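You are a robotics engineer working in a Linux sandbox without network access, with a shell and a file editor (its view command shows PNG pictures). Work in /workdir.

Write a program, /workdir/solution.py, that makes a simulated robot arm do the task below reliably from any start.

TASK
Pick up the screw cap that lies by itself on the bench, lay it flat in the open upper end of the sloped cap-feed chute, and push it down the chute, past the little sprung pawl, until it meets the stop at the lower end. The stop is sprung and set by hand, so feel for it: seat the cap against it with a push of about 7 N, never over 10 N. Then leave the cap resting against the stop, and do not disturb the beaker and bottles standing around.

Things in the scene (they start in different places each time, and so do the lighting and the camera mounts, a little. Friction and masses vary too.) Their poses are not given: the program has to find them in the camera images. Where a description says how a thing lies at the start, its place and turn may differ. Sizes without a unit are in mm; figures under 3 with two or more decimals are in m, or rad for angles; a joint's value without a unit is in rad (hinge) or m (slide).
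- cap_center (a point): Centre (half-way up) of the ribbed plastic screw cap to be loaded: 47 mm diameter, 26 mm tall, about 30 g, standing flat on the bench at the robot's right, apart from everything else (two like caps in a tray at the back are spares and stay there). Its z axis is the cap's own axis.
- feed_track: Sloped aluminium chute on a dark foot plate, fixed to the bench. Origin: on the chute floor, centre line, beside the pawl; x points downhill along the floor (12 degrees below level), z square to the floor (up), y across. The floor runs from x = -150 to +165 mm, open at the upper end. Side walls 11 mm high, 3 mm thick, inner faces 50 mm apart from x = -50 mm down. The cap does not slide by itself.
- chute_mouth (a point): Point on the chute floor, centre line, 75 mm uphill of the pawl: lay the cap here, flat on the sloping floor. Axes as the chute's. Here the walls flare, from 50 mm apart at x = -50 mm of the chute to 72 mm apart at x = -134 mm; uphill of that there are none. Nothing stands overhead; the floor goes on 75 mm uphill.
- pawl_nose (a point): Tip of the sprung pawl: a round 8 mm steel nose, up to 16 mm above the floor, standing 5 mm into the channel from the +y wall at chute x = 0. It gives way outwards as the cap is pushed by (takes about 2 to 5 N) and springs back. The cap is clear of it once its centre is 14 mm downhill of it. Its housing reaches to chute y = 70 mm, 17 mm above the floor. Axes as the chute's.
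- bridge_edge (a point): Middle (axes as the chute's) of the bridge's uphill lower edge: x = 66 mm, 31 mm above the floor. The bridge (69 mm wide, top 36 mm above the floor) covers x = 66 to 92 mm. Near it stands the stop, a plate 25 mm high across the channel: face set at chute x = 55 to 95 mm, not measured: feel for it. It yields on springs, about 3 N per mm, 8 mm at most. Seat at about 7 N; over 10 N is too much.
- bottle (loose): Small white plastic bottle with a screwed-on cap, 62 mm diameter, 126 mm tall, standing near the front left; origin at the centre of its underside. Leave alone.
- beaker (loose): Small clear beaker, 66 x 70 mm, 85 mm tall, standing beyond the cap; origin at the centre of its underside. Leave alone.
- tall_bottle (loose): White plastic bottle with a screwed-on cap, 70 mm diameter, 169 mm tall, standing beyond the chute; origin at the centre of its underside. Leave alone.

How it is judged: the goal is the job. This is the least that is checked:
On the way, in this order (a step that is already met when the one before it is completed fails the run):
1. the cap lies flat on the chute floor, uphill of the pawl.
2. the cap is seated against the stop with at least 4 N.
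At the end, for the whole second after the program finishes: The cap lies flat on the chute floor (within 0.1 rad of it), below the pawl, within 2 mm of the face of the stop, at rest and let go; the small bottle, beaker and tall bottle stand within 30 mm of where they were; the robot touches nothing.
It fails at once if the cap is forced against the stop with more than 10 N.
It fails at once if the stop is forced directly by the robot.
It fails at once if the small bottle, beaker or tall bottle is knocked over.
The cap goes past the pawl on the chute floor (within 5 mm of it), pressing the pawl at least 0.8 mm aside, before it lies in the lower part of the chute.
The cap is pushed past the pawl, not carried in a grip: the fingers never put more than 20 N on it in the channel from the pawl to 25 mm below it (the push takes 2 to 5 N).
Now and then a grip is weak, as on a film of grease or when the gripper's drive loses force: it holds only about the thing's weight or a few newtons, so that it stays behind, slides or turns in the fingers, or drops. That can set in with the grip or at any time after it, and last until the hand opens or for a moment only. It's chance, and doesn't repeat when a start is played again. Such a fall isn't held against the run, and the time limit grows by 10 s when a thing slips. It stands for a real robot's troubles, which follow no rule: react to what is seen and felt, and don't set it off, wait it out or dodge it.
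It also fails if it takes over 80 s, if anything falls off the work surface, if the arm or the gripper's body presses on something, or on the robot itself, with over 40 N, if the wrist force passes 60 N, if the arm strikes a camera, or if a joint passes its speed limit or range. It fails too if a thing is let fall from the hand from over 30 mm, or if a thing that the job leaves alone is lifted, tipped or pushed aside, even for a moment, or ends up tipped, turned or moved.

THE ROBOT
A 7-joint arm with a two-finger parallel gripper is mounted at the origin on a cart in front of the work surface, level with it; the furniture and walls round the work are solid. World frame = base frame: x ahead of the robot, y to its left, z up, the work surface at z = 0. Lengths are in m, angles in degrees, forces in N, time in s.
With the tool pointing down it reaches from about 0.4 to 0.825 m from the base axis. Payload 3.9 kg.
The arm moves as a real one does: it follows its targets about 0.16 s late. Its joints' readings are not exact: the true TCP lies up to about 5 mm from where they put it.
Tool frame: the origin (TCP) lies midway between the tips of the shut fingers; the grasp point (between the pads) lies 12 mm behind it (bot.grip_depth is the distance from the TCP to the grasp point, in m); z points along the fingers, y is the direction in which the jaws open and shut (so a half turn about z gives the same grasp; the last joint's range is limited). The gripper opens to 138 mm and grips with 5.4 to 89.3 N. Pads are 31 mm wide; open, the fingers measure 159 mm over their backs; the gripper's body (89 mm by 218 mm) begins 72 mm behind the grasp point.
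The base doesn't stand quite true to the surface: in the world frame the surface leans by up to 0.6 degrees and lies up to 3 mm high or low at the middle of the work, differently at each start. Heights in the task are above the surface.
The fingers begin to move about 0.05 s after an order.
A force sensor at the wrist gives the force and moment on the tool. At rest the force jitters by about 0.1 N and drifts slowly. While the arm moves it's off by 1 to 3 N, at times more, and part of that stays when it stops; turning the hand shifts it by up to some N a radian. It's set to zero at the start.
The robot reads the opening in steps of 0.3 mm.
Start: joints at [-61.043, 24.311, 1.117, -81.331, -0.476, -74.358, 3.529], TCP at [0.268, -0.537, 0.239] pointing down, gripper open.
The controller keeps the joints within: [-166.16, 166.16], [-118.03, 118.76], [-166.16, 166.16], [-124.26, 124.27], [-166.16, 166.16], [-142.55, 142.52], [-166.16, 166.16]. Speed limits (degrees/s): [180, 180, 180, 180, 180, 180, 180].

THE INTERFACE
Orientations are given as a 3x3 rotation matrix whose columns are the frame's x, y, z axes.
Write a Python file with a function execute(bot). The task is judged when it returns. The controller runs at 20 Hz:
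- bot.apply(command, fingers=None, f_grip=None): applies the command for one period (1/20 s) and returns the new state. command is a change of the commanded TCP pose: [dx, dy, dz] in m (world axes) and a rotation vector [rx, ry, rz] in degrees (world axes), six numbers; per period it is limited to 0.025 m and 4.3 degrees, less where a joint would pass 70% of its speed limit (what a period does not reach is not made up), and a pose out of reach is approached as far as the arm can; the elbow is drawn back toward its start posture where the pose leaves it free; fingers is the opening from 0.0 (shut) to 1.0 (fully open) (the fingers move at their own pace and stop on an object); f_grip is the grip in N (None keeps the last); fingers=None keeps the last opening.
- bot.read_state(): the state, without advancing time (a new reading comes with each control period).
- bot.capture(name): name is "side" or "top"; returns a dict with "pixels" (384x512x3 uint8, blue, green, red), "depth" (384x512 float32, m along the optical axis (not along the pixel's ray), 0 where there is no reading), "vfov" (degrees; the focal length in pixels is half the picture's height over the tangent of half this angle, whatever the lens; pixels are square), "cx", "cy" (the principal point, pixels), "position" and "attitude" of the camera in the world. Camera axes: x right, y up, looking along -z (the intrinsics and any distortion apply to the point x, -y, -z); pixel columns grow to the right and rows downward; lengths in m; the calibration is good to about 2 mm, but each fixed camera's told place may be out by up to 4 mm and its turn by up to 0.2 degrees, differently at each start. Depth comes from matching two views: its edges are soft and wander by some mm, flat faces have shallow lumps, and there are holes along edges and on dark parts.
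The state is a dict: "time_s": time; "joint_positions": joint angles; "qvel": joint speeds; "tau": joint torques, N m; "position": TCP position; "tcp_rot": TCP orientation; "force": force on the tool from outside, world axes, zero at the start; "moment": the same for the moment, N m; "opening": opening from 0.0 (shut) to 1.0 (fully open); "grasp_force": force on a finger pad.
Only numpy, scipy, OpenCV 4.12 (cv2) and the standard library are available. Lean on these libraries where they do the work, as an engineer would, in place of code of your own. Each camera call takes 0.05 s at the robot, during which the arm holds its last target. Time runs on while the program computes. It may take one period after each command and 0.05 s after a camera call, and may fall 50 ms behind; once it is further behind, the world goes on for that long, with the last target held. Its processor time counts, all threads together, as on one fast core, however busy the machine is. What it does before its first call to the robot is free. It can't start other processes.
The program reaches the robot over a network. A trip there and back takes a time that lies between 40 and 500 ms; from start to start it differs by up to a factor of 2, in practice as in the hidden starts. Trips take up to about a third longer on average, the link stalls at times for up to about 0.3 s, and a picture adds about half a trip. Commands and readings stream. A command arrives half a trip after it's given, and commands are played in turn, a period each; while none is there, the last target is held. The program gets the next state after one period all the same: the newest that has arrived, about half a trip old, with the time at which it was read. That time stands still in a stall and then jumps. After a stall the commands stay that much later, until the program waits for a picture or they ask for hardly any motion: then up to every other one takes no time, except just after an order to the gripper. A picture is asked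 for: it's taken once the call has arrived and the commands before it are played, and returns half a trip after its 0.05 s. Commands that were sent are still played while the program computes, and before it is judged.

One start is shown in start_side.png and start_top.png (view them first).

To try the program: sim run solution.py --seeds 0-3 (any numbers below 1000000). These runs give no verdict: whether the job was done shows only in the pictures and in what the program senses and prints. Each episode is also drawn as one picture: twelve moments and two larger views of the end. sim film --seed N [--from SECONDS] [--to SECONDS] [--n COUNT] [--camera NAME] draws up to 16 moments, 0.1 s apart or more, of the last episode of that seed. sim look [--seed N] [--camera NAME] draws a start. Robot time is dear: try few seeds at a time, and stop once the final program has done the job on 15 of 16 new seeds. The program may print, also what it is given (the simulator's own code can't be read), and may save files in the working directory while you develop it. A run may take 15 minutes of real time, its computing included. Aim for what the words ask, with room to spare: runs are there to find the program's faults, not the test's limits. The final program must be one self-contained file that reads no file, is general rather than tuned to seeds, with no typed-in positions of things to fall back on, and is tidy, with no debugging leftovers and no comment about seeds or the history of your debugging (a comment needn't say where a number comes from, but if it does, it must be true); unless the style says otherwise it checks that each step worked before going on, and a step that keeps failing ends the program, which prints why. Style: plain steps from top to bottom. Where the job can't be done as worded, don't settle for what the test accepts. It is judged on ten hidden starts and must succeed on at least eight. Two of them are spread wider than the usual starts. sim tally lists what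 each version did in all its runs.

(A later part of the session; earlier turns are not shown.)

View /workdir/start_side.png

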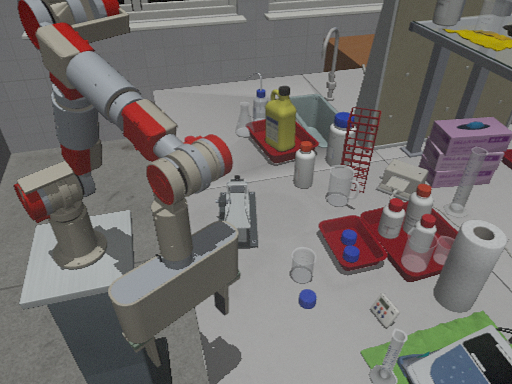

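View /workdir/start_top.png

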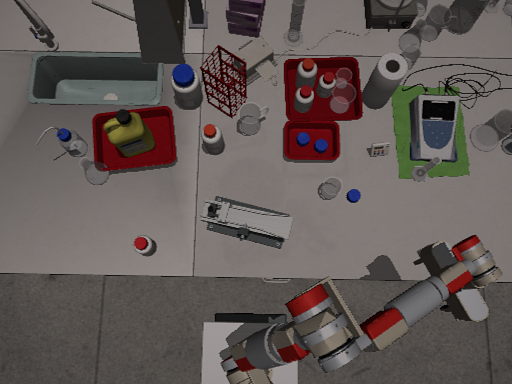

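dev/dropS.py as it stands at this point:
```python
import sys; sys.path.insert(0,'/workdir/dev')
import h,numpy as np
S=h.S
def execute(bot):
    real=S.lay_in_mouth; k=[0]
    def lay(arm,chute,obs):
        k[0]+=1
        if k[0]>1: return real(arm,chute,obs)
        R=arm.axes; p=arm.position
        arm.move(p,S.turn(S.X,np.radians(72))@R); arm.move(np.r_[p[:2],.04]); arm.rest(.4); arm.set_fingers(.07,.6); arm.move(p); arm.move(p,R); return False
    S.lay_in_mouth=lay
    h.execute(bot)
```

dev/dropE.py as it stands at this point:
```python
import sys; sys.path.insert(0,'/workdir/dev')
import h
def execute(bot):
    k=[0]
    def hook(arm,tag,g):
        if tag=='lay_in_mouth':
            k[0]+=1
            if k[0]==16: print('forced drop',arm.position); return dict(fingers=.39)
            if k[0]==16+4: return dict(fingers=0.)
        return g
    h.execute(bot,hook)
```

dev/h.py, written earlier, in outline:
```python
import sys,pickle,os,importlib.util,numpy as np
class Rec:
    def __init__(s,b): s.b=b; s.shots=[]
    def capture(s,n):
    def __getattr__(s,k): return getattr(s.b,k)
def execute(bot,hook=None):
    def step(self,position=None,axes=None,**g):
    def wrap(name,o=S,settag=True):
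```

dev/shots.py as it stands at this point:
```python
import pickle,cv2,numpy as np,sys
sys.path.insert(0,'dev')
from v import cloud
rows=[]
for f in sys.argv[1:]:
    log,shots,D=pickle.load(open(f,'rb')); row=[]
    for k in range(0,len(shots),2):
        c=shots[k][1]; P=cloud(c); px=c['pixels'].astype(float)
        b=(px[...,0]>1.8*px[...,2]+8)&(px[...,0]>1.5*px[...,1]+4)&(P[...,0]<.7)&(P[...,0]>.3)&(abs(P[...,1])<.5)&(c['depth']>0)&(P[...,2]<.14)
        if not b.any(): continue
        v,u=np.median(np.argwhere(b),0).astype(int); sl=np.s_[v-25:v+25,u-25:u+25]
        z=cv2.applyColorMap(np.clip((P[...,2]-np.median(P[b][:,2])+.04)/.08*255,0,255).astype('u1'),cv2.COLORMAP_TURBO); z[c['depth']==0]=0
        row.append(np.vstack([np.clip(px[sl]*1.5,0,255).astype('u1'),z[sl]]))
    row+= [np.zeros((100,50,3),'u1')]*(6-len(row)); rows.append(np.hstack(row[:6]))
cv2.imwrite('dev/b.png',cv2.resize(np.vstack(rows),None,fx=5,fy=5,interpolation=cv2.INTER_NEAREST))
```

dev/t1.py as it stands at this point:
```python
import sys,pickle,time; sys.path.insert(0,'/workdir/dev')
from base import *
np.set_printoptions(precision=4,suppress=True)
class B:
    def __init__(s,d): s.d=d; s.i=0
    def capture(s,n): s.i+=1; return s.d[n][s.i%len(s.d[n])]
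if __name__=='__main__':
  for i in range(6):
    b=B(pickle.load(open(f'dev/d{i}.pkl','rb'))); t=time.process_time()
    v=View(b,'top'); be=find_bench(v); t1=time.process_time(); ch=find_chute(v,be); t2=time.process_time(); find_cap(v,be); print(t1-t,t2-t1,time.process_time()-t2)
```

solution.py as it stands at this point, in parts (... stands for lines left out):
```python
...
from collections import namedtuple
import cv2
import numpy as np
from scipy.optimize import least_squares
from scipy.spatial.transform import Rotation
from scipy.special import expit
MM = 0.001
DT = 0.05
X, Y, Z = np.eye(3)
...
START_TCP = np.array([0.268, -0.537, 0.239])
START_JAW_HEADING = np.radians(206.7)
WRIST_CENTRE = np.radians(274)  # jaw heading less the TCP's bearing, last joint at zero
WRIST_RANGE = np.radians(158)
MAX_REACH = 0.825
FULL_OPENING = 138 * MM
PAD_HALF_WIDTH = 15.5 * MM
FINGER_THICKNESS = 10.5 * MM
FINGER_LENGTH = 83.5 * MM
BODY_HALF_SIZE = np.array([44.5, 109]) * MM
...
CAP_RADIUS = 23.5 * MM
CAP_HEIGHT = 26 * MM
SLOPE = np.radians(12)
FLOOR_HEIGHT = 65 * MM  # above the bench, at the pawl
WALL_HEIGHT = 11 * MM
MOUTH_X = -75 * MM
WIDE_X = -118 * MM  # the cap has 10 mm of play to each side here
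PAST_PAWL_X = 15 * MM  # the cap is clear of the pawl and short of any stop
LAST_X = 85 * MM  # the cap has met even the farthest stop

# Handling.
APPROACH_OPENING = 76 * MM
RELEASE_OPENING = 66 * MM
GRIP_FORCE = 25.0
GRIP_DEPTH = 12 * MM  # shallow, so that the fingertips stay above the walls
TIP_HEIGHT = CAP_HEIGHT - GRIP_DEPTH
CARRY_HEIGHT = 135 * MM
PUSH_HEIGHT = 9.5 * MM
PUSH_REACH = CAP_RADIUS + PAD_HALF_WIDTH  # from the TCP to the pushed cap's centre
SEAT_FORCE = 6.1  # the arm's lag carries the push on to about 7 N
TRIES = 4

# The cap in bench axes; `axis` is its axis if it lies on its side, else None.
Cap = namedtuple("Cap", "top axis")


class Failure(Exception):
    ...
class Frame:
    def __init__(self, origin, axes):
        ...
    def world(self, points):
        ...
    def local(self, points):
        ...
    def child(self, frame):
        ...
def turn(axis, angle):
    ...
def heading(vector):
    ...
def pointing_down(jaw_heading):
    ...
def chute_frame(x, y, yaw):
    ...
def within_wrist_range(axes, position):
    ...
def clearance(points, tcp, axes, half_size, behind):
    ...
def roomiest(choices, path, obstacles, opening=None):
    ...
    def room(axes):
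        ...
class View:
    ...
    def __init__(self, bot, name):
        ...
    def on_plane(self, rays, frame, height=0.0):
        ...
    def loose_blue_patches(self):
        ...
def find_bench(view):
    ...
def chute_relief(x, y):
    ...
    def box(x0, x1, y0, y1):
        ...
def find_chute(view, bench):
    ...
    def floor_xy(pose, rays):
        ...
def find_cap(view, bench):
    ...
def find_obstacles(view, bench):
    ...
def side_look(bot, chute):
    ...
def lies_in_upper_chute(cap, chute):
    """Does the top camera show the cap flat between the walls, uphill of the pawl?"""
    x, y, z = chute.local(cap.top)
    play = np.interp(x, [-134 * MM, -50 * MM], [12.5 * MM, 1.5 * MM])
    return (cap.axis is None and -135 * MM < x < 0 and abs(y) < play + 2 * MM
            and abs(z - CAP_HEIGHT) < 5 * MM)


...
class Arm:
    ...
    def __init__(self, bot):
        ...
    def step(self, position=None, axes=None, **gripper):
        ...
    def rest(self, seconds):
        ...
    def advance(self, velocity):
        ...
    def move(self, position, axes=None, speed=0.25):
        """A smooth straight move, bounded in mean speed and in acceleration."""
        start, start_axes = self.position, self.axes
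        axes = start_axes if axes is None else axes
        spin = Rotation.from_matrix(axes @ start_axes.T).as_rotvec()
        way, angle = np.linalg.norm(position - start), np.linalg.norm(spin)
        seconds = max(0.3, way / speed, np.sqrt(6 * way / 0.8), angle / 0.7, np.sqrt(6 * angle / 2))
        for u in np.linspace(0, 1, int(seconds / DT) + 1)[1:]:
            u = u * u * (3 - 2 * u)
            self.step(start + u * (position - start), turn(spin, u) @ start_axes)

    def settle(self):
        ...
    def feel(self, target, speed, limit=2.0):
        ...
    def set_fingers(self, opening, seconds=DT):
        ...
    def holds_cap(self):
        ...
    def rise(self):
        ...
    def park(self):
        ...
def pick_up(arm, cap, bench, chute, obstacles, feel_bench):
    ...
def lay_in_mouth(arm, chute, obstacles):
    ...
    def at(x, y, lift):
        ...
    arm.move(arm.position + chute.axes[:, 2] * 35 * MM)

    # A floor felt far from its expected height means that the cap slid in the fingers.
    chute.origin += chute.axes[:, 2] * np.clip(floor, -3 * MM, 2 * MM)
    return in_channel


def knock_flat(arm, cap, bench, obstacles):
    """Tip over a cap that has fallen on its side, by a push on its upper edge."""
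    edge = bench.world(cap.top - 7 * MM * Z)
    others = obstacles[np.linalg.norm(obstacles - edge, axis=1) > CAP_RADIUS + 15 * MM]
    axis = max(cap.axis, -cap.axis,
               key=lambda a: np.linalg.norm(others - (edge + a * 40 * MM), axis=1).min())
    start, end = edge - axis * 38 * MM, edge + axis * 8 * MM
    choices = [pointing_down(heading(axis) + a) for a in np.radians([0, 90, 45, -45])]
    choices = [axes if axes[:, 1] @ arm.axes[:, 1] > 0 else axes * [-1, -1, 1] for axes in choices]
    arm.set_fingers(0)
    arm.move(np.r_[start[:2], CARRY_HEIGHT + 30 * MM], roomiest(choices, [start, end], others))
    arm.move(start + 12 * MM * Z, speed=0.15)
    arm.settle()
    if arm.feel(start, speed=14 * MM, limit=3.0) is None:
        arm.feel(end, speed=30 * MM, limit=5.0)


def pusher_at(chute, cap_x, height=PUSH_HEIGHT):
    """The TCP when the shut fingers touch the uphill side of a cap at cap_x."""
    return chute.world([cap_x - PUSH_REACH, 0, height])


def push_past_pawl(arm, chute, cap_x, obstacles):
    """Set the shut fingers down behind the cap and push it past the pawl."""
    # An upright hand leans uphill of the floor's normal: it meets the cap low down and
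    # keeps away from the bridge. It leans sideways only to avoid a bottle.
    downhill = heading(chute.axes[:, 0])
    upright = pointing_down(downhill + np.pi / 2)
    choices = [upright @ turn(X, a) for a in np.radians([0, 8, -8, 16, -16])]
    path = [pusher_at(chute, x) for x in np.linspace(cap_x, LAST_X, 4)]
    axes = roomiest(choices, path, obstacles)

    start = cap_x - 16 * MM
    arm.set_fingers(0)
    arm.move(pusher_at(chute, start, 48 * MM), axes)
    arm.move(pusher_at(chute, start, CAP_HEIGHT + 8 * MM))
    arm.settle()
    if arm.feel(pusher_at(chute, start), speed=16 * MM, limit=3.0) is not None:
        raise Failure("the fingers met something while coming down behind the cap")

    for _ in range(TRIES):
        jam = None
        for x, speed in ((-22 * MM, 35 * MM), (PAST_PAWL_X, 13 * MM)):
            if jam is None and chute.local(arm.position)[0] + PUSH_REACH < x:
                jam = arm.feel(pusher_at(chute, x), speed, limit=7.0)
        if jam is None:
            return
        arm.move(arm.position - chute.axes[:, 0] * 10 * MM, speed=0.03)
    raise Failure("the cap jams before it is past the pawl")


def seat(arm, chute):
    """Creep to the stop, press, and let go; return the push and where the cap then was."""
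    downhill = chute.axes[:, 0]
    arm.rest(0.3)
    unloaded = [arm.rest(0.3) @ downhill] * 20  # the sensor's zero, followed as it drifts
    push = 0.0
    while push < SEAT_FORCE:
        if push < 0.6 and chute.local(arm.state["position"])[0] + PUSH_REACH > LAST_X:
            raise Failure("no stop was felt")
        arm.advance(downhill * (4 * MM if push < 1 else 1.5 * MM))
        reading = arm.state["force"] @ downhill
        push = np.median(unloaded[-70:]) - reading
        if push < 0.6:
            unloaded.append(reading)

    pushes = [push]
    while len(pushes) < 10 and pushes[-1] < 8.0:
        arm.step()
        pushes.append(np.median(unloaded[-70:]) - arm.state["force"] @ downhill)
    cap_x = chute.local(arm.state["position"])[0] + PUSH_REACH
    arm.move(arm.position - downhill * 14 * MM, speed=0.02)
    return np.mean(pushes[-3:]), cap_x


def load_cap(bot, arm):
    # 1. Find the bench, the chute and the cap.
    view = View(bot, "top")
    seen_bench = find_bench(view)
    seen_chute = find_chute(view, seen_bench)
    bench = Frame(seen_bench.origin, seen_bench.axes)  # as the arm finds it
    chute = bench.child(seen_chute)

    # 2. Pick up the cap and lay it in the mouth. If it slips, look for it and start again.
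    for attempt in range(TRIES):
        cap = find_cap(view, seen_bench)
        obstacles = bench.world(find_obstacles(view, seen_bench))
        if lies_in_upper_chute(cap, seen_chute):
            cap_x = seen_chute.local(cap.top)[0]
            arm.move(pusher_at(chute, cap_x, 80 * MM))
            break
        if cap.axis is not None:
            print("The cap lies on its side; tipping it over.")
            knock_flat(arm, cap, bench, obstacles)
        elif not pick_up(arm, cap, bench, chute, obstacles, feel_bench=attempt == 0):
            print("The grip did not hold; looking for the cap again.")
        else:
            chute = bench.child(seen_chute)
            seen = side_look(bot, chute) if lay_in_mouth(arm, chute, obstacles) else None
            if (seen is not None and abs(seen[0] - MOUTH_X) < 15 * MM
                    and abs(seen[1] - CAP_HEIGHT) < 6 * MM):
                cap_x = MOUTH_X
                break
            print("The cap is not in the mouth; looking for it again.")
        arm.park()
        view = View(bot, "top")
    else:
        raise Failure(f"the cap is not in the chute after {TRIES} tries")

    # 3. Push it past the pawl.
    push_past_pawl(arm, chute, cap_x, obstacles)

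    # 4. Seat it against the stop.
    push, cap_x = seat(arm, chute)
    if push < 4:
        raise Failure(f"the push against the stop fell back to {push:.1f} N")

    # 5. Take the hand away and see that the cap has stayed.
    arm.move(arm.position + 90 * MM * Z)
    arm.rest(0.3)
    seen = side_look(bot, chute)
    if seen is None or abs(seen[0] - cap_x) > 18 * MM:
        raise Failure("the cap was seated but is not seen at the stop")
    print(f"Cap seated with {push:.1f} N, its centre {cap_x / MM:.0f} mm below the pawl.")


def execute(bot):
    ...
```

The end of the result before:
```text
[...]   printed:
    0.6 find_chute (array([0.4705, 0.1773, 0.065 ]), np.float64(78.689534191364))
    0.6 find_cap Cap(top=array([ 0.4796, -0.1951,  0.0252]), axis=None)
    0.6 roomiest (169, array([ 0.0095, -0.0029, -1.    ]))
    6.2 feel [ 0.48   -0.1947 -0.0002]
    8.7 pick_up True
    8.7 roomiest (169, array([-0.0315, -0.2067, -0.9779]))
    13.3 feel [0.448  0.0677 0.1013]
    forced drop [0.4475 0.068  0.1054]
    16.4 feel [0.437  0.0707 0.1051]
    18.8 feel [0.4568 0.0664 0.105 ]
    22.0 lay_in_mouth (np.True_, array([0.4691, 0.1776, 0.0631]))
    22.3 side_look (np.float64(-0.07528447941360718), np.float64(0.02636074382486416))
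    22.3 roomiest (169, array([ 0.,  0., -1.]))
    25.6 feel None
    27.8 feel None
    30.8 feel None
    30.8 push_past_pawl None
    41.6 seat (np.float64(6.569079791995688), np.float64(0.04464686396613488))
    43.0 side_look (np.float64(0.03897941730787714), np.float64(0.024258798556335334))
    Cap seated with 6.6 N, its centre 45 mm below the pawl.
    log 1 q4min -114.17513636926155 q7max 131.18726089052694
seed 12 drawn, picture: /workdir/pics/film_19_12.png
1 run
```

```bash
cd /workdir; python3 - <<'E'
s=open('solution.py').read()
def rep(a,b,n=1):
    global s
    assert s.count(a)==n,(a,s.count(a)); s=s.replace(a,b)
a=s.index('def knock_flat'); b=s.index('def pusher_at')
s=s[:a]+'''def turn_flat(arm, cap, bench, obstacles):
    """Grip a cap that has fallen on its side, tilt it past its balance and set it down."""
    centre = bench.world(cap.top - 0.9 * CAP_RADIUS * Z)
    others = obstacles[np.linalg.norm(obstacles - centre, axis=1) > CAP_RADIUS + 15 * MM]
    upright = pointing_down(heading(cap.axis) + np.pi / 2)
    if upright[:, 1] @ arm.axes[:, 1] < 0:
        upright = upright * [-1, -1, 1]
    before, after = (roomiest([upright @ turn(Y, tilt)], [centre], others, APPROACH_OPENING)
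                     for tilt in np.radians([-28, 28]))

    arm.set_fingers(APPROACH_OPENING)
    arm.move(np.r_[centre[:2], CARRY_HEIGHT + 30 * MM], before)
    arm.move(centre + 25 * MM * Z, speed=0.15)
    arm.settle()
    arm.feel(centre - 4 * MM * Z, speed=20 * MM, limit=3.0)
    arm.set_fingers(0, 0.6)
    if arm.holds_cap():
        arm.move(centre + 12 * MM * Z)
        arm.move(arm.position, after)
        arm.settle()
        arm.feel(centre - 8 * MM * Z, speed=14 * MM)
    arm.set_fingers(RELEASE_OPENING, 0.5)


'''+s[b:]
rep('knock_flat(arm','turn_flat(arm')
rep('tipping it over','turning it flat')
open('solution.py','w').write(s)
E
sed -i 's/knock_flat/turn_flat/' dev/h.py; sim run dev/dropS.py --seeds 11;  sim run dev/dropE.py --seeds 13
```

```text
seed 11: ran (69.09 s, 0.22 s of it while the program computed)
  peaks (forces smoothed over 0.04 s; joint_speed as a share of its limit): {'wrist_N': 16.65, 'joint_speed': 0.59}
  printed:
    0.5 find_chute (array([0.4387, 0.0954, 0.065 ]), np.float64(73.66391804196664))
    0.5 find_cap Cap(top=array([ 0.4442, -0.2825,  0.0217]), axis=None)
    0.5 roomiest (164, array([ 0.0006, -0.0041, -1.    ]))
    6.0 feel [ 0.4447 -0.2821 -0.0045]
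    8.6 pick_up True
    15.1 lay_in_mouth (False, array([0.4386, 0.0957, 0.0589]))
    The cap is not in the mouth; looking for it again.
    17.4 find_cap Cap(top=array([ 0.4403, -0.2902,  0.0399]), axis=array([-0.0906, -0.9959,  0.    ]))
    The cap lies on its side; turning it flat.
    17.4 roomiest (175, array([ 0.0425,  0.4675, -0.8829]))
    17.4 roomiest (175, array([-0.0425, -0.4675, -0.8829]))
    21.8 feel None
    26.1 feel [ 0.4404 -0.2905  0.0176]
    26.7 turn_flat None
    29.6 find_cap Cap(top=array([ 0.4305, -0.2743,  0.0235]), axis=None)
    29.6 roomiest (164, array([ 0.0006, -0.0041, -1.    ]))
    34.0 feel None
    35.7 pick_up True
    35.7 roomiest (164, array([-0.0579, -0.2035, -0.9774]))
    40.4 feel [ 0.4074 -0.0119  0.0964]
    43.0 feel [ 0.4018 -0.0095  0.1004]
    45.4 feel [ 0.4209 -0.0163  0.1   ]
    47.8 lay_in_mouth (np.True_, array([0.4429, 0.0942, 0.0578]))
    48.1 side_look (np.float64(-0.07314988930765179), np.float64(0.027099645824944604))
    48.1 roomiest (164, array([ 0.,  0., -1.]))
    51.4 feel None
    53.6 feel None
    56.6 feel None
    56.6 push_past_pawl None
    66.4 seat (np.float64(6.511448179256527), np.float64(0.04149344568748174))
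    67.8 side_look (np.float64(0.03182912079796624), np.float64(0.02473119900730221))
    Cap seated with 6.5 N, its centre 41 mm below the pawl.
    log 2 q4min -119.4305547984807 q7max 128.63020262186555
seed 11 drawn, picture: /workdir/pics/film_20_11.png
1 run
seed 13: ran (53.67 s, 0.52 s of it while the program computed)
  peaks (forces smoothed over 0.04 s; joint_speed as a share of its limit): {'wrist_N': 20.77, 'joint_speed': 0.5}
  printed:
    0.6 find_chute (array([0.4834, 0.0261, 0.065 ]), np.float64(81.52327856703917))
    0.6 find_cap Cap(top=array([ 0.4042, -0.2694,  0.0278]), axis=None)
    0.6 roomiest (172, array([-0.0015,  0.003 , -1.    ]))
    6.5 feel [ 0.4046 -0.2691 -0.0015]
    9.0 pick_up True
    9.0 roomiest (172, array([-0.0321, -0.2027, -0.9787]))
    forced drop [ 0.4478 -0.1395  0.1326]
    10.5 lay_in_mouth (False, array([0.4835, 0.026 , 0.0643]))
    The cap is not in the mouth; looking for it again.
    13.2 find_cap Cap(top=array([ 0.4354, -0.3102,  0.0273]), axis=None)
    13.2 roomiest (172, array([-0.0015,  0.003 , -1.    ]))
    17.6 feel None
    19.3 pick_up True
    19.3 roomiest (172, array([-0.0321, -0.2027, -0.9787]))
    24.1 feel [ 0.4675 -0.0846  0.1037]
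    27.5 feel [ 0.4542 -0.0816  0.1078]
    30.1 feel [ 0.4749 -0.0858  0.1071]
    32.9 lay_in_mouth (np.True_, array([0.4809, 0.0267, 0.0659]))
    33.2 side_look (np.float64(-0.08046305665823897), np.float64(0.024261111748693148))
    33.2 roomiest (172, array([ 0.,  0., -1.]))
    36.5 feel None
    38.7 feel None
    42.1 feel None
    42.1 push_past_pawl None
    50.9 seat (np.float64(6.722216251229149), np.float64(0.037962096028486325))
    52.3 side_look (np.float64(0.0290978343415821), np.float64(0.02618872523278923))
    Cap seated with 6.7 N, its centre 38 mm below the pawl.
    log 3 q4min -113.8063524588032 q7max 111.80801550507385
seed 13 drawn, picture: /workdir/pics/film_21_13.png
1 run
```

```bash
cd /workdir; python3 - <<'E'
s=open('solution.py').read()
def rep(a,b,n=1):
    global s
    assert s.count(a)==n,(a,s.count(a)); s=s.replace(a,b)
rep('angle / 0.7','angle / 0.6')
rep('SEAT_FORCE = 6.1','SEAT_FORCE = 6.3')
rep('''    start = cap_x - 16 * MM
    arm.set_fingers(0)
    arm.move(pusher_at(chute, start, 48 * MM), axes)
    arm.move(pusher_at(chute, start, CAP_HEIGHT + 8 * MM))
    arm.settle()
    if arm.feel(pusher_at(chute, start), speed=16 * MM, limit=3.0) is not None:
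        raise Failure("the fingers met something while coming down behind the cap")
''','''    arm.set_fingers(0)
    for start in cap_x - np.array([16, 22, 28]) * MM:
        arm.move(pusher_at(chute, start, 48 * MM), axes)
        arm.move(pusher_at(chute, start, CAP_HEIGHT + 8 * MM))
        arm.settle()
        if arm.feel(pusher_at(chute, start), speed=16 * MM) is None:
            break
    else:
        raise Failure("the fingers keep meeting something on their way down behind the cap")
''')
rep('''        jam = None
        for x, speed in ((-22 * MM, 35 * MM), (PAST_PAWL_X, 13 * MM)):
            if jam is None and chute.local(arm.position)[0] + PUSH_REACH < x:
                jam = arm.feel(pusher_at(chute, x), speed, limit=7.0)
        if jam is None:
            return
''','''        jam = None
        if pushed_cap_x(chute, arm.position) < BEFORE_PAWL_X:
            jam = arm.feel(pusher_at(chute, BEFORE_PAWL_X), speed=35 * MM, limit=JAM_FORCE)
        if jam is None:
            jam = arm.feel(pusher_at(chute, PAST_PAWL_X), speed=13 * MM, limit=JAM_FORCE)
        if jam is None:
            return
''')
rep('''def push_past_pawl''','''def pushed_cap_x(chute, tcp):
    return chute.local(tcp)[0] + PUSH_REACH


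def push_past_pawl''')
rep('chute.local(arm.state["position"])[0] + PUSH_REACH','pushed_cap_x(chute, arm.state["position"])',2)
rep('PAST_PAWL_X = 15','BEFORE_PAWL_X = -22 * MM\nPAST_PAWL_X = 15')
rep('SEAT_FORCE = 6.3','JAM_FORCE = 7.0  # more than the pawl takes\nSEAT_FORCE = 6.3')
rep(', limit=3.0)',')',2)
rep('limit=2.0','limit=3.0')
rep('''    arm.rest(0.3)
    unloaded = [arm.rest(0.3) @ downhill] * 20''','''    unloaded = [arm.rest(0.6) @ downhill] * 20''')
rep('''    pushes = [push]
''','''    # Hold the push for a moment, unless it goes on rising, then ease off.
    pushes = [push]
''')
open('solution.py','w').write(s)
E
cat > dev/gap.py <<'E'
import sys; sys.path.insert(0,'/workdir/dev')
import h,numpy as np
S=h.S
def execute(bot):
    real=S.load_cap; seat=S.seat; K={}
    def st(arm,chute): K['c']=chute; K['r']=seat(arm,chute); return K['r']
    S.seat=st
    def look(arm):
        p,R=arm.position,arm.axes; arm.move(np.array([.4,-.3,.2]),R); arm.rest(.5)
        for n in('top','side'):
            v=S.View(bot,n); b,g,r=np.moveaxis(v.colour,2,0); q=K['c'].local(v.points)
            for pa,i in v.loose_blue_patches():
                if abs(np.median(q[i],0)).max()<.1: print(n,pa.sum(),v.on_plane(v.rays[pa],K['c'],.013).mean(0)*1e3)
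        arm.move(p,R)
    def lc(b,arm):
        real(b,arm); c=K['c']; x=K['r'][1]; look(arm)
        arm.move(S.pusher_at(c,x-20e-3,.05)); arm.move(S.pusher_at(c,x-20e-3)); arm.settle(); arm.move(S.pusher_at(c,x-9e-3)); arm.settle(); arm.rest(.4)
        print(S.pushed_cap_x(c,arm.feel(S.pusher_at(c,x),.002,1.2))); arm.move(S.pusher_at(c,x-15e-3),speed=.005); arm.move(arm.position+.09*S.Z); look(arm)
    S.load_cap=lc
    h.execute(bot)
E
sim run dev/gap.py --seeds 13 | tail -14; sed -n '/^# ----.* steps/,$p' solution.py; awk 'length>100' solution.py
```

```text
    25.3 feel None
    27.5 feel None
    30.5 feel None
    30.5 push_past_pawl None
    39.4 seat (np.float64(7.082249239343533), np.float64(0.038027256803917706))
    40.8 side_look (np.float64(0.027755411119860383), np.float64(0.027051909282717553))
    Cap seated with 7.1 N, its centre 38 mm below the pawl.
    top 166 [36.508  -2.5927 13.    ]
    52.0 feel [0.4816 0.0249 0.0738]
    0.03578322174382411
    top 164 [36.5746 -3.2599 13.    ]
    log 4 q4min -113.80730594460645 q7max 111.8187584841516
seed 13 drawn, picture: /workdir/pics/film_22_13.png
1 run
# ------------------------------------------------------------------- steps

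def pick_up(arm, cap, bench, chute, obstacles, feel_bench):
    """Grip the cap by its upper part and lift it; correct the bench height if asked to."""
    top = bench.world(cap.top)
    on_chute = cap.top[2] > FLOOR_HEIGHT
    square = chute.axes @ pointing_down(np.pi / 2)
    if not on_chute:
        square = bench.axes @ pointing_down(heading(chute.axes[:, 1]))
    up = -square[:, 2]
    choices = [square @ turn(Z, a) for a in np.radians(sorted(range(-80, 91, 10), key=abs))]
    others = obstacles[np.linalg.norm(obstacles - top, axis=1) > CAP_RADIUS + 12 * MM]
    lowest = top - up * (CAP_HEIGHT if feel_bench else GRIP_DEPTH)
    axes = roomiest(choices, [lowest], others, None if on_chute else APPROACH_OPENING)

    arm.set_fingers(APPROACH_OPENING)
    arm.move(np.r_[top[:2], max(CARRY_HEIGHT, top[2] + 25 * MM)], axes)
    arm.move(top + up * 8 * MM, speed=0.15)
    arm.settle()
    if feel_bench:
        contact = arm.feel(lowest - up * 15 * MM, speed=14 * MM)
        if contact is None or abs(bench.local(contact)[2]) > 16 * MM:
            raise Failure("the fingers did not meet the bench beside the cap")
        bench.origin += up * bench.local(contact)[2]
        arm.move(bench.world([*cap.top[:2], TIP_HEIGHT]))
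    else:
        arm.feel(lowest, speed=14 * MM)
    arm.settle()

    arm.set_fingers(0, 0.6)
    if not arm.holds_cap() or arm.state["grasp_force"] < GRIP_FORCE / 2:
        arm.set_fingers(APPROACH_OPENING, 0.4)
        return False
    arm.rise()
    return arm.holds_cap()


def lay_in_mouth(arm, chute, obstacles):
    """Lay the held cap in the mouth; correct the chute's place by what is felt."""
    def at(x, y, lift):
        return chute.world([x, y, TIP_HEIGHT + lift])

    square = chute.axes @ pointing_down(np.pi / 2)
    choices = [square @ turn(Z, a) for a in np.radians([0, 20, -20, 40, -40])]
    axes = roomiest(choices, [at(WIDE_X, 0, 0), at(MOUTH_X, 0, 0)], obstacles)
    arm.move(at(WIDE_X, 0, 30 * MM), axes, speed=0.2)
    arm.rest(0.2)

    # Come down where the walls are wide apart; shift sideways if the cap lands on one.
    for landing, y in enumerate((0, 7 * MM, -7 * MM, 0)):
        if landing:
            arm.move(at(WIDE_X, y, WALL_HEIGHT + 6 * MM))
        arm.settle()
        if not arm.holds_cap():
            return False
        contact = arm.feel(at(WIDE_X, y, -7 * MM), speed=14 * MM)
        floor = 0 if contact is None else chute.local(contact)[2] - TIP_HEIGHT
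        if floor < 7 * MM:
            break

    # Touch both walls with the cap: the centre line lies midway.
    walls = []
    for side in (1, -1):
        arm.move(at(WIDE_X, walls[0] - 11 * MM if walls else y, floor + 4 * MM))
        arm.settle()
        if not arm.holds_cap():
            return False
        contact = arm.feel(at(WIDE_X, y + side * 24 * MM, floor + 4 * MM), speed=9 * MM)
        if contact is None:
            break
        walls.append(chute.local(contact)[1])
    in_channel = len(walls) == 2 and 12 * MM < walls[0] - walls[1] < 28 * MM
    if in_channel:
        chute.origin += chute.axes[:, 1] * np.mean(walls)
    arm.move(at(WIDE_X, 0, floor + 4 * MM))

    # Set the cap down: in the mouth, or where it is if the walls were not as they should be.
    x = MOUTH_X if in_channel else WIDE_X
    arm.move(at(x, 0, floor + 4 * MM), speed=0.06)
    arm.move(at(x, 0, floor + 0.5 * MM))
    arm.settle()
    if not arm.holds_cap():
        return False
    arm.set_fingers(RELEASE_OPENING, 0.4)
    arm.move(arm.position + chute.axes[:, 2] * 35 * MM)

    # A floor felt far from its expected height means that the cap slid in the fingers.
    chute.origin += chute.axes[:, 2] * np.clip(floor, -3 * MM, 2 * MM)
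    return in_channel


def turn_flat(arm, cap, bench, obstacles):
    """Grip a cap that has fallen on its side, tilt it past its balance and set it down."""
    centre = bench.world(cap.top - 0.9 * CAP_RADIUS * Z)
    others = obstacles[np.linalg.norm(obstacles - centre, axis=1) > CAP_RADIUS + 15 * MM]
    upright = pointing_down(heading(cap.axis) + np.pi / 2)
    if upright[:, 1] @ arm.axes[:, 1] < 0:
        upright = upright * [-1, -1, 1]
    before, after = (roomiest([upright @ turn(Y, tilt)], [centre], others, APPROACH_OPENING)
                     for tilt in np.radians([-28, 28]))

    arm.set_fingers(APPROACH_OPENING)
    arm.move(np.r_[centre[:2], CARRY_HEIGHT + 30 * MM], before)
    arm.move(centre + 25 * MM * Z, speed=0.15)
    arm.settle()
    arm.feel(centre - 4 * MM * Z, speed=20 * MM)
    arm.set_fingers(0, 0.6)
    if arm.holds_cap():
        arm.move(centre + 12 * MM * Z)
        arm.move(arm.position, after)
        arm.settle()
        arm.feel(centre - 8 * MM * Z, speed=14 * MM)
    arm.set_fingers(RELEASE_OPENING, 0.5)


def pusher_at(chute, cap_x, height=PUSH_HEIGHT):
    """The TCP when the shut fingers touch the uphill side of a cap at cap_x."""
    return chute.world([cap_x - PUSH_REACH, 0, height])


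def pushed_cap_x(chute, tcp):
    return chute.local(tcp)[0] + PUSH_REACH


def push_past_pawl(arm, chute, cap_x, obstacles):
    """Set the shut fingers down behind the cap and push it past the pawl."""
    # An upright hand leans uphill of the floor's normal: it meets the cap low down and
    # keeps away from the bridge. It leans sideways only to avoid a bottle.
    downhill = heading(chute.axes[:, 0])
    upright = pointing_down(downhill + np.pi / 2)
    choices = [upright @ turn(X, a) for a in np.radians([0, 8, -8, 16, -16])]
    path = [pusher_at(chute, x) for x in np.linspace(cap_x, LAST_X, 4)]
    axes = roomiest(choices, path, obstacles)

    arm.set_fingers(0)
    for start in cap_x - np.array([16, 22, 28]) * MM:
        arm.move(pusher_at(chute, start, 48 * MM), axes)
        arm.move(pusher_at(chute, start, CAP_HEIGHT + 8 * MM))
        arm.settle()
        if arm.feel(pusher_at(chute, start), speed=16 * MM) is None:
            break
    else:
        raise Failure("the fingers keep meeting something on their way down behind the cap")

    for _ in range(TRIES):
        jam = None
        if pushed_cap_x(chute, arm.position) < BEFORE_PAWL_X:
            jam = arm.feel(pusher_at(chute, BEFORE_PAWL_X), speed=35 * MM, limit=JAM_FORCE)
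        if jam is None:
            jam = arm.feel(pusher_at(chute, PAST_PAWL_X), speed=13 * MM, limit=JAM_FORCE)
        if jam is None:
            return
        arm.move(arm.position - chute.axes[:, 0] * 10 * MM, speed=0.03)
    raise Failure("the cap jams before it is past the pawl")


def seat(arm, chute):
    """Creep to the stop, press, and let go; return the push and where the cap then was."""
    downhill = chute.axes[:, 0]
    unloaded = [arm.rest(0.6) @ downhill] * 20  # the sensor's zero, followed as it drifts
    push = 0.0
    while push < SEAT_FORCE:
        if push < 0.6 and pushed_cap_x(chute, arm.state["position"]) > LAST_X:
            raise Failure("no stop was felt")
        arm.advance(downhill * (4 * MM if push < 1 else 1.5 * MM))
        reading = arm.state["force"] @ downhill
        push = np.median(unloaded[-70:]) - reading
        if push < 0.6:
            unloaded.append(reading)

    # Hold the push for a moment, unless it goes on rising, then ease off.
    pushes = [push]
    while len(pushes) < 10 and pushes[-1] < 8.0:
        arm.step()
        pushes.append(np.median(unloaded[-70:]) - arm.state["force"] @ downhill)
    cap_x = pushed_cap_x(chute, arm.state["position"])
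    arm.move(arm.position - downhill * 14 * MM, speed=0.02)
    return np.mean(pushes[-3:]), cap_x


def load_cap(bot, arm):
    # 1. Find the bench, the chute and the cap.
    view = View(bot, "top")
    seen_bench = find_bench(view)
    seen_chute = find_chute(view, seen_bench)
    bench = Frame(seen_bench.origin, seen_bench.axes)  # as the arm finds it
    chute = bench.child(seen_chute)

    # 2. Pick up the cap and lay it in the mouth. If it slips, look for it and start again.
    for attempt in range(TRIES):
        cap = find_cap(view, seen_bench)
        obstacles = bench.world(find_obstacles(view, seen_bench))
        if lies_in_upper_chute(cap, seen_chute):
            cap_x = seen_chute.local(cap.top)[0]
            arm.move(pusher_at(chute, cap_x, 80 * MM))
            break
        if cap.axis is not None:
            print("The cap lies on its side; turning it flat.")
            turn_flat(arm, cap, bench, obstacles)
        elif not pick_up(arm, cap, bench, chute, obstacles, feel_bench=attempt == 0):
            print("The grip did not hold; looking for the cap again.")
        else:
            chute = bench.child(seen_chute)
            seen = side_look(bot, chute) if lay_in_mouth(arm, chute, obstacles) else None
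            if (seen is not None and abs(seen[0] - MOUTH_X) < 15 * MM
                    and abs(seen[1] - CAP_HEIGHT) < 6 * MM):
                cap_x = MOUTH_X
                break
            print("The cap is not in the mouth; looking for it again.")
        arm.park()
        view = View(bot, "top")
    else:
        raise Failure(f"the cap is not in the chute after {TRIES} tries")

    # 3. Push it past the pawl.
    push_past_pawl(arm, chute, cap_x, obstacles)

    # 4. Seat it against the stop.
    push, cap_x = seat(arm, chute)
    if push < 4:
        raise Failure(f"the push against the stop fell back to {push:.1f} N")

    # 5. Take the hand away and see that the cap has stayed.
    arm.move(arm.position + 90 * MM * Z)
    arm.rest(0.3)
    seen = side_look(bot, chute)
    if seen is None or abs(seen[0] - cap_x) > 18 * MM:
        raise Failure("the cap was seated but is not seen at the stop")
    print(f"Cap seated with {push:.1f} N, its centre {cap_x / MM:.0f} mm below the pawl.")


def execute(bot):
    arm = Arm(bot)
    try:
        load_cap(bot, arm)
    except Failure as failure:
        print(f"Stopped: {failure}.")
        arm.rise()
```

```bash
cd /workdir; sed -i 's/^APPROACH_OPENING = 76/APPROACH_OPENING = 84/; s/lowest - up \* 15 \* MM/lowest - up * 20 * MM/; s/\[2\]) > 16 \* MM/[2]) > 18 * MM/' solution.py; sim run solution.py --seeds 100-107
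```

```text
seed 100: ran (51.83 s, 0.36 s of it while the program computed)
  peaks (forces smoothed over 0.04 s; joint_speed as a share of its limit): {'wrist_N': 12.7, 'joint_speed': 0.4}
  printed:
    Cap seated with 6.5 N, its centre 78 mm below the pawl.
seed 101: ran (70.53 s, 0.31 s of it while the program computed)
  peaks (forces smoothed over 0.04 s; joint_speed as a share of its limit): {'wrist_N': 24.46, 'joint_speed': 0.44}
  printed:
    The cap is not in the mouth; looking for it again.
    The cap is not in the mouth; looking for it again.
    Cap seated with 6.9 N, its centre 46 mm below the pawl.
seed 102: ran (55.07 s, 0.42 s of it while the program computed)
  peaks (forces smoothed over 0.04 s; joint_speed as a share of its limit): {'wrist_N': 15.92, 'joint_speed': 0.48}
  printed:
    The cap is not in the mouth; looking for it again.
    Cap seated with 6.8 N, its centre 58 mm below the pawl.
seed 103: ran (48.27 s, 0.38 s of it while the program computed)
  peaks (forces smoothed over 0.04 s; joint_speed as a share of its limit): {'wrist_N': 11.84, 'joint_speed': 0.29}
  printed:
    Cap seated with 6.9 N, its centre 61 mm below the pawl.
seed 104: ran (44.23 s, 0.24 s of it while the program computed)
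  peaks (forces smoothed over 0.04 s; joint_speed as a share of its limit): {'wrist_N': 12.68, 'joint_speed': 0.36}
  printed:
    Cap seated with 6.7 N, its centre 47 mm below the pawl.
seed 105: ran (44.18 s, 0.25 s of it while the program computed)
  peaks (forces smoothed over 0.04 s; joint_speed as a share of its limit): {'wrist_N': 14.38, 'joint_speed': 0.31}
  printed:
    Cap seated with 6.6 N, its centre 42 mm below the pawl.
seed 106: ran (51.62 s, 0.26 s of it while the program computed)
  peaks (forces smoothed over 0.04 s; joint_speed as a share of its limit): {'wrist_N': 19.26, 'joint_speed': 0.3}
  printed:
    Cap seated with 6.9 N, its centre 74 mm below the pawl.
seed 107: ran (47.95 s, 0.25 s of it while the program computed)
  peaks (forces smoothed over 0.04 s; joint_speed as a share of its limit): {'wrist_N': 9.61, 'joint_speed': 0.24}
  printed:
    Cap seated with 6.9 N, its centre 57 mm below the pawl.
seed 100 drawn, picture: /workdir/pics/film_30_100.png
seed 101 drawn, picture: /workdir/pics/film_30_101.png
seed 102 drawn, picture: /workdir/pics/film_30_102.png
seed 103 drawn, picture: /workdir/pics/film_30_103.png
seed 104 drawn, picture: /workdir/pics/film_30_104.png
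seed 105 drawn, picture: /workdir/pics/film_30_105.png
seed 106 drawn, picture: /workdir/pics/film_30_106.png
seed 107 drawn, picture: /workdir/pics/film_30_107.png
8 run
```

View /workdir/pics/film_30_101.png

```bash
cd /workdir; sim film --seed 101 --from 8 --to 38 --n 16 --camera side; sim film --seed 102 --from 8 --to 20 --n 12 --camera side
```

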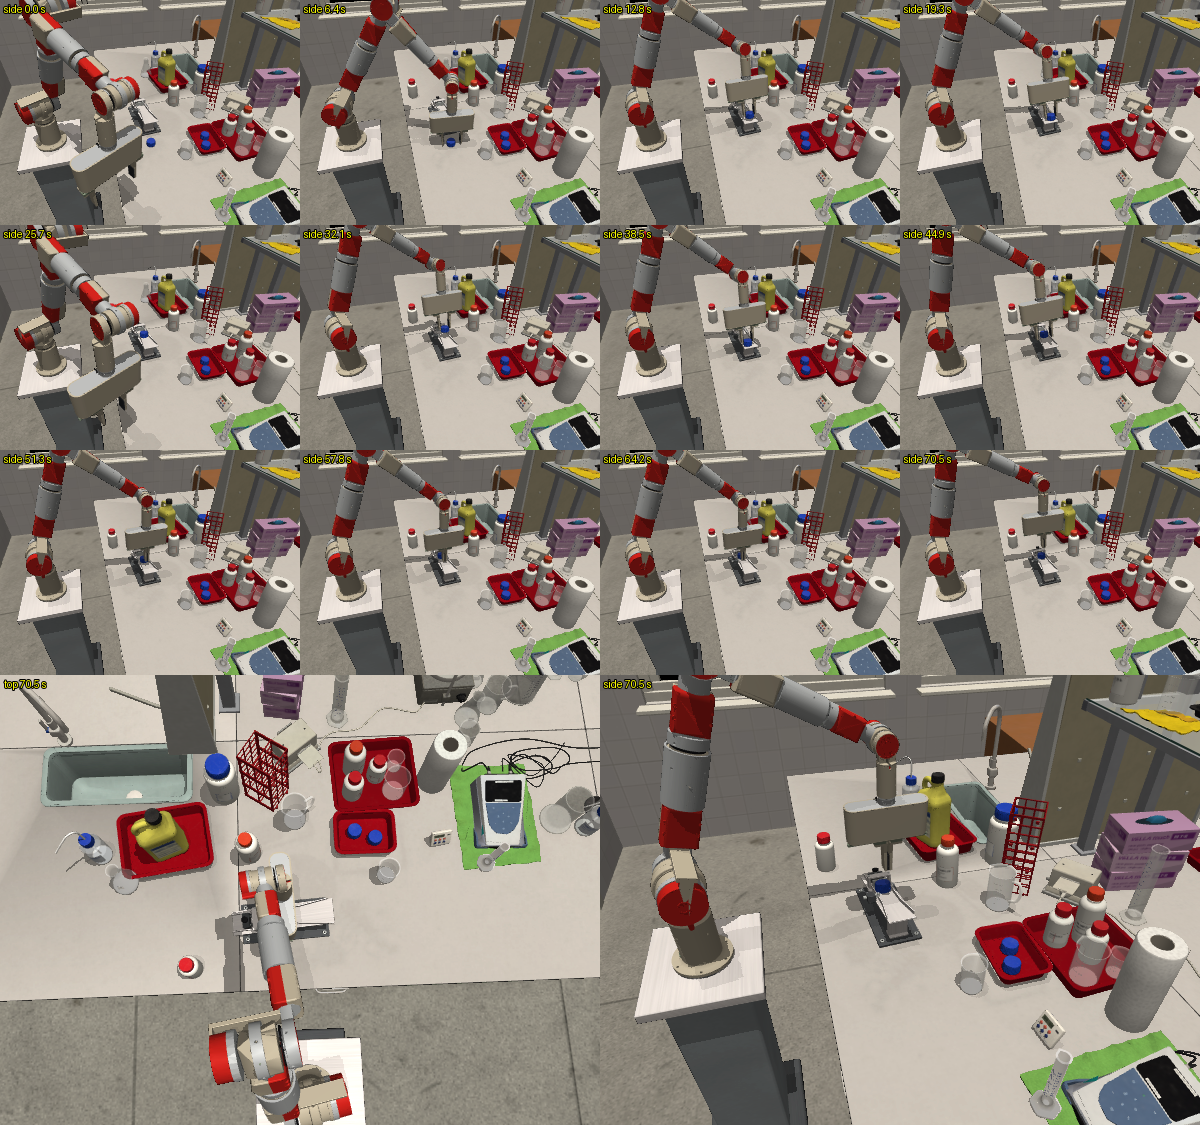

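```text
picture: /workdir/pics/part_1_101.png
picture: /workdir/pics/part_2_102.png
```

```bash
cd /workdir; rm dev/r?.pkl; sim run dev/h.py --seeds 101; python3 dev/shots.py dev/r0.pkl
```

View /workdir/pics/part_2_102.png

View /workdir/dev/b.png

```text
seed 101: ran (70.58 s, 0.28 s of it while the program computed)
  peaks (forces smoothed over 0.04 s; joint_speed as a share of its limit): {'wrist_N': 28.79, 'joint_speed': 0.44}
  printed:
    0.5 find_chute (array([0.5163, 0.0545, 0.065 ]), np.float64(93.01104296267268))
    0.5 find_cap Cap(top=array([ 0.5083, -0.1523,  0.0247]), axis=None)
    0.5 roomiest (173, array([ 0.0118, -0.0058, -0.9999]))
    7.1 feel [ 0.5089 -0.1529 -0.0038]
    9.7 pick_up True
    9.7 roomiest (-177, array([ 0.0224, -0.2133, -0.9767]))
    14.2 feel [ 0.5214 -0.0566  0.0995]
    17.5 feel [ 0.5096 -0.0564  0.1034]
    20.1 feel [ 0.5306 -0.056   0.1028]
    22.5 lay_in_mouth (np.True_, array([0.5147, 0.055 , 0.0607]))
    22.8 side_look (np.float64(-0.031018784898970232), np.float64(0.02611044303621048))
    The cap is not in the mouth; looking for it again.
    25.8 find_cap Cap(top=array([0.5201, 0.0485, 0.0925]), axis=None)
    25.8 roomiest (-177, array([ 0.0224, -0.2133, -0.9767]))
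    31.0 feel [0.5198 0.048  0.0804]
    32.3 pick_up True
    32.3 roomiest (-177, array([ 0.0224, -0.2133, -0.9767]))
    35.8 feel [ 0.5214 -0.0559  0.1028]
    39.0 feel [ 0.5096 -0.0554  0.1067]
    41.5 feel [ 0.5306 -0.0553  0.106 ]
    43.9 lay_in_mouth (np.True_, array([0.5148, 0.0553, 0.062 ]))
    44.1 side_look (np.float64(-0.03912704353275141), np.float64(0.024429237643811372))
    The cap is not in the mouth; looking for it again.
    47.2 find_cap Cap(top=array([0.5198, 0.0484, 0.0934]), axis=None)
    49.6 roomiest (-177, array([ 0.,  0., -1.]))
    53.1 feel None
    53.5 feel None
    56.5 feel None
    56.5 push_past_pawl None
    67.9 seat (np.float64(6.786840003044939), np.float64(0.046344689638026015))
    69.2 side_look (np.float64(0.03807338391239505), np.float64(0.02638968144257371))
    Cap seated with 6.8 N, its centre 46 mm below the pawl.
    log 0 q4min -112.22528632823676 q7max 114.44641879137275
seed 101 drawn, picture: /workdir/pics/film_31_101.png
1 run
```

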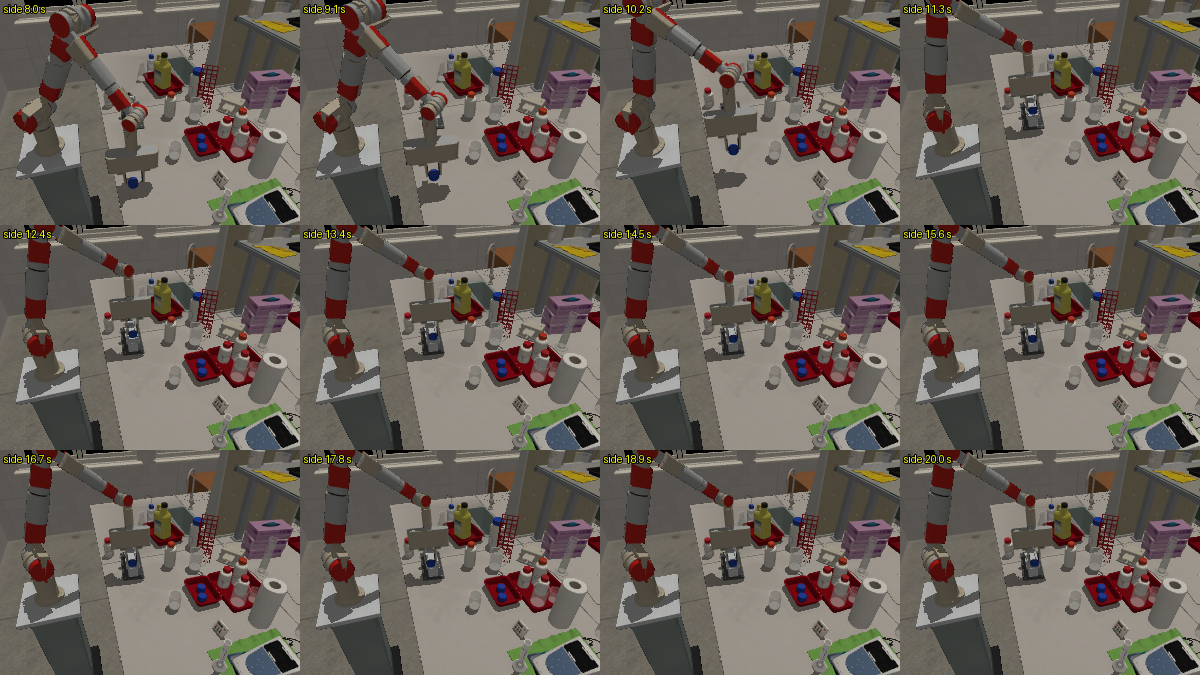

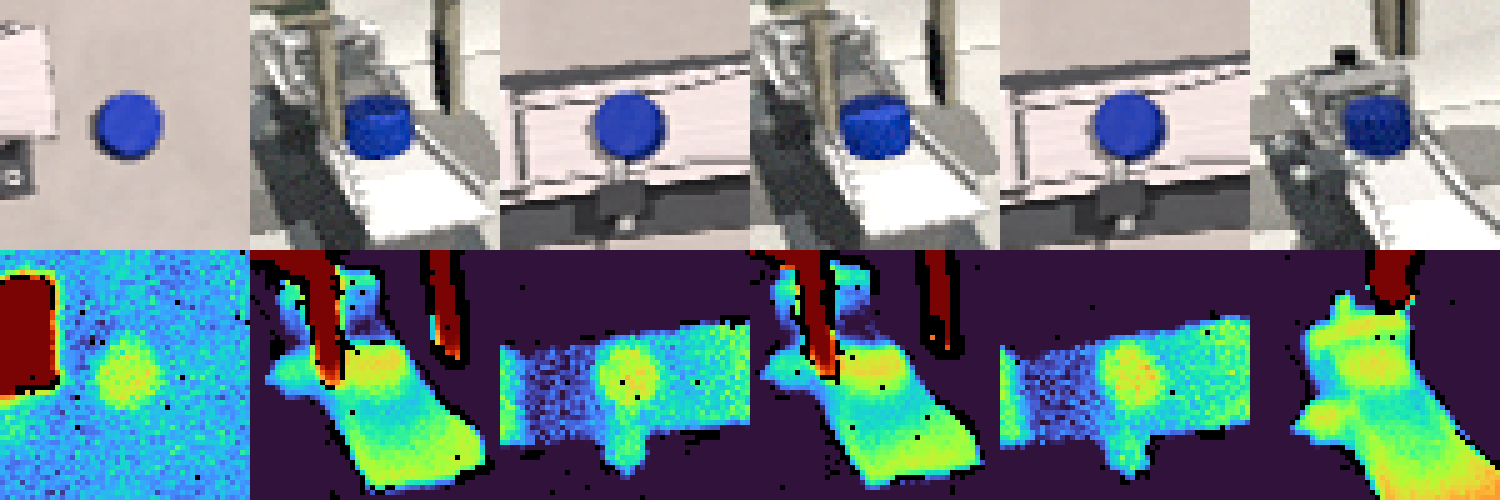

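```bash
cd /workdir; python3 - <<'E'
s=open('solution.py').read()
def rep(a,b,n=1):
    global s
    assert s.count(a)==n,(a,s.count(a)); s=s.replace(a,b)
rep('''            if (seen is not None and abs(seen[0] - MOUTH_X) < 15 * MM
''','''            # On a slippery floor the cap may slide on from the mouth as far as the pawl.
            if (seen is not None and MOUTH_X - 15 * MM < seen[0] < 5 * MM
''')
rep('abs(y) < play + 2 * MM','abs(y) < play + 4 * MM')
rep('The cap is not in the mouth; looking','The cap is not flat in the chute; looking')
open('solution.py','w').write(s)
E
sim run dev/h.py --seeds 102 | grep -v roomiest; sim run solution.py --seeds 200-207
```

```text
seed 102: ran (63.28 s, 0.3 s of it while the program computed)
  peaks (forces smoothed over 0.04 s; joint_speed as a share of its limit): {'wrist_N': 15.92, 'joint_speed': 0.48}
  printed:
    0.5 find_chute (array([0.4833, 0.1429, 0.065 ]), np.float64(83.01397240964603))
    0.5 find_cap Cap(top=array([ 0.3812, -0.3499,  0.0292]), axis=None)
    6.6 feel [ 0.3817 -0.3496 -0.0059]
    8.7 pick_up False
    The grip did not hold; looking for the cap again.
    11.4 find_cap Cap(top=array([ 0.387 , -0.3507,  0.0285]), axis=None)
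    15.7 feel None
    17.4 pick_up True
    22.2 feel [0.4698 0.0312 0.1015]
    25.6 feel [0.4564 0.0336 0.1055]
    28.1 feel [0.4773 0.0299 0.1049]
    31.0 lay_in_mouth (np.True_, array([0.4806, 0.1431, 0.0643]))
    31.3 side_look (np.float64(-0.09152271297015697), np.float64(0.02440421452070375))
    The cap is not flat in the chute; looking for it again.
    34.6 find_cap Cap(top=array([0.4766, 0.0727, 0.1033]), axis=None)
    41.1 feel None
    43.4 feel None
    46.4 feel None
    46.4 push_past_pawl None
    60.5 seat (np.float64(6.9388612291079825), np.float64(0.058032840613010395))
    61.9 side_look (np.float64(0.04301471270530087), np.float64(0.022410912943471785))
    Cap seated with 6.9 N, its centre 58 mm below the pawl.
    log 1 q4min -113.4746629165645 q7max 122.47341203504062
seed 102 drawn, picture: /workdir/pics/film_32_102.png
1 run
seed 200: ran (48.78 s, 0.25 s of it while the program computed)
  peaks (forces smoothed over 0.04 s; joint_speed as a share of its limit): {'wrist_N': 11.47, 'joint_speed': 0.34}
  printed:
    Cap seated with 6.8 N, its centre 61 mm below the pawl.
seed 201: ran (48.15 s, 0.34 s of it while the program computed)
  peaks (forces smoothed over 0.04 s; joint_speed as a share of its limit): {'wrist_N': 18.88, 'joint_speed': 0.37}
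  printed:
    Cap seated with 6.9 N, its centre 59 mm below the pawl.
seed 202: ran (53.83 s, 0.32 s of it while the program computed)
  peaks (forces smoothed over 0.04 s; joint_speed as a share of its limit): {'wrist_N': 11.19, 'joint_speed': 0.27}
  printed:
    The grip did not hold; looking for the cap again.
    Cap seated with 6.6 N, its centre 48 mm below the pawl.
seed 203: ran (44.02 s, 0.38 s of it while the program computed)
  peaks (forces smoothed over 0.04 s; joint_speed as a share of its limit): {'wrist_N': 16.86, 'joint_speed': 0.39}
  printed:
    Cap seated with 6.7 N, its centre 42 mm below the pawl.
seed 204: ran (42.4 s, 0.28 s of it while the program computed)
  peaks (forces smoothed over 0.04 s; joint_speed as a share of its limit): {'wrist_N': 17.26, 'joint_speed': 0.35}
  printed:
    Cap seated with 6.7 N, its centre 35 mm below the pawl.
seed 205: ran (45.46 s, 0.33 s of it while the program computed)
  peaks (forces smoothed over 0.04 s; joint_speed as a share of its limit): {'wrist_N': 12.2, 'joint_speed': 0.35}
  printed:
    Cap seated with 6.8 N, its centre 51 mm below the pawl.
seed 206: ran (50.93 s, 0.31 s of it while the program computed)
  peaks (forces smoothed over 0.04 s; joint_speed as a share of its limit): {'wrist_N': 11.25, 'joint_speed': 0.43}
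  printed:
    Cap seated with 6.7 N, its centre 71 mm below the pawl.
seed 207: ran (48.61 s, 0.18 s of it while the program computed)
  peaks (forces smoothed over 0.04 s; joint_speed as a share of its limit): {'wrist_N': 14.21, 'joint_speed': 0.34}
  printed:
    Cap seated with 6.7 N, its centre 69 mm below the pawl.
seed 200 drawn, picture: /workdir/pics/film_40_200.png
seed 201 drawn, picture: /workdir/pics/film_40_201.png
seed 202 drawn, picture: /workdir/pics/film_40_202.png
seed 203 drawn, picture: /workdir/pics/film_40_203.png
seed 204 drawn, picture: /workdir/pics/film_40_204.png
seed 205 drawn, picture: /workdir/pics/film_40_205.png
seed 206 drawn, picture: /workdir/pics/film_40_206.png
seed 207 drawn, picture: /workdir/pics/film_40_207.png
8 run
```

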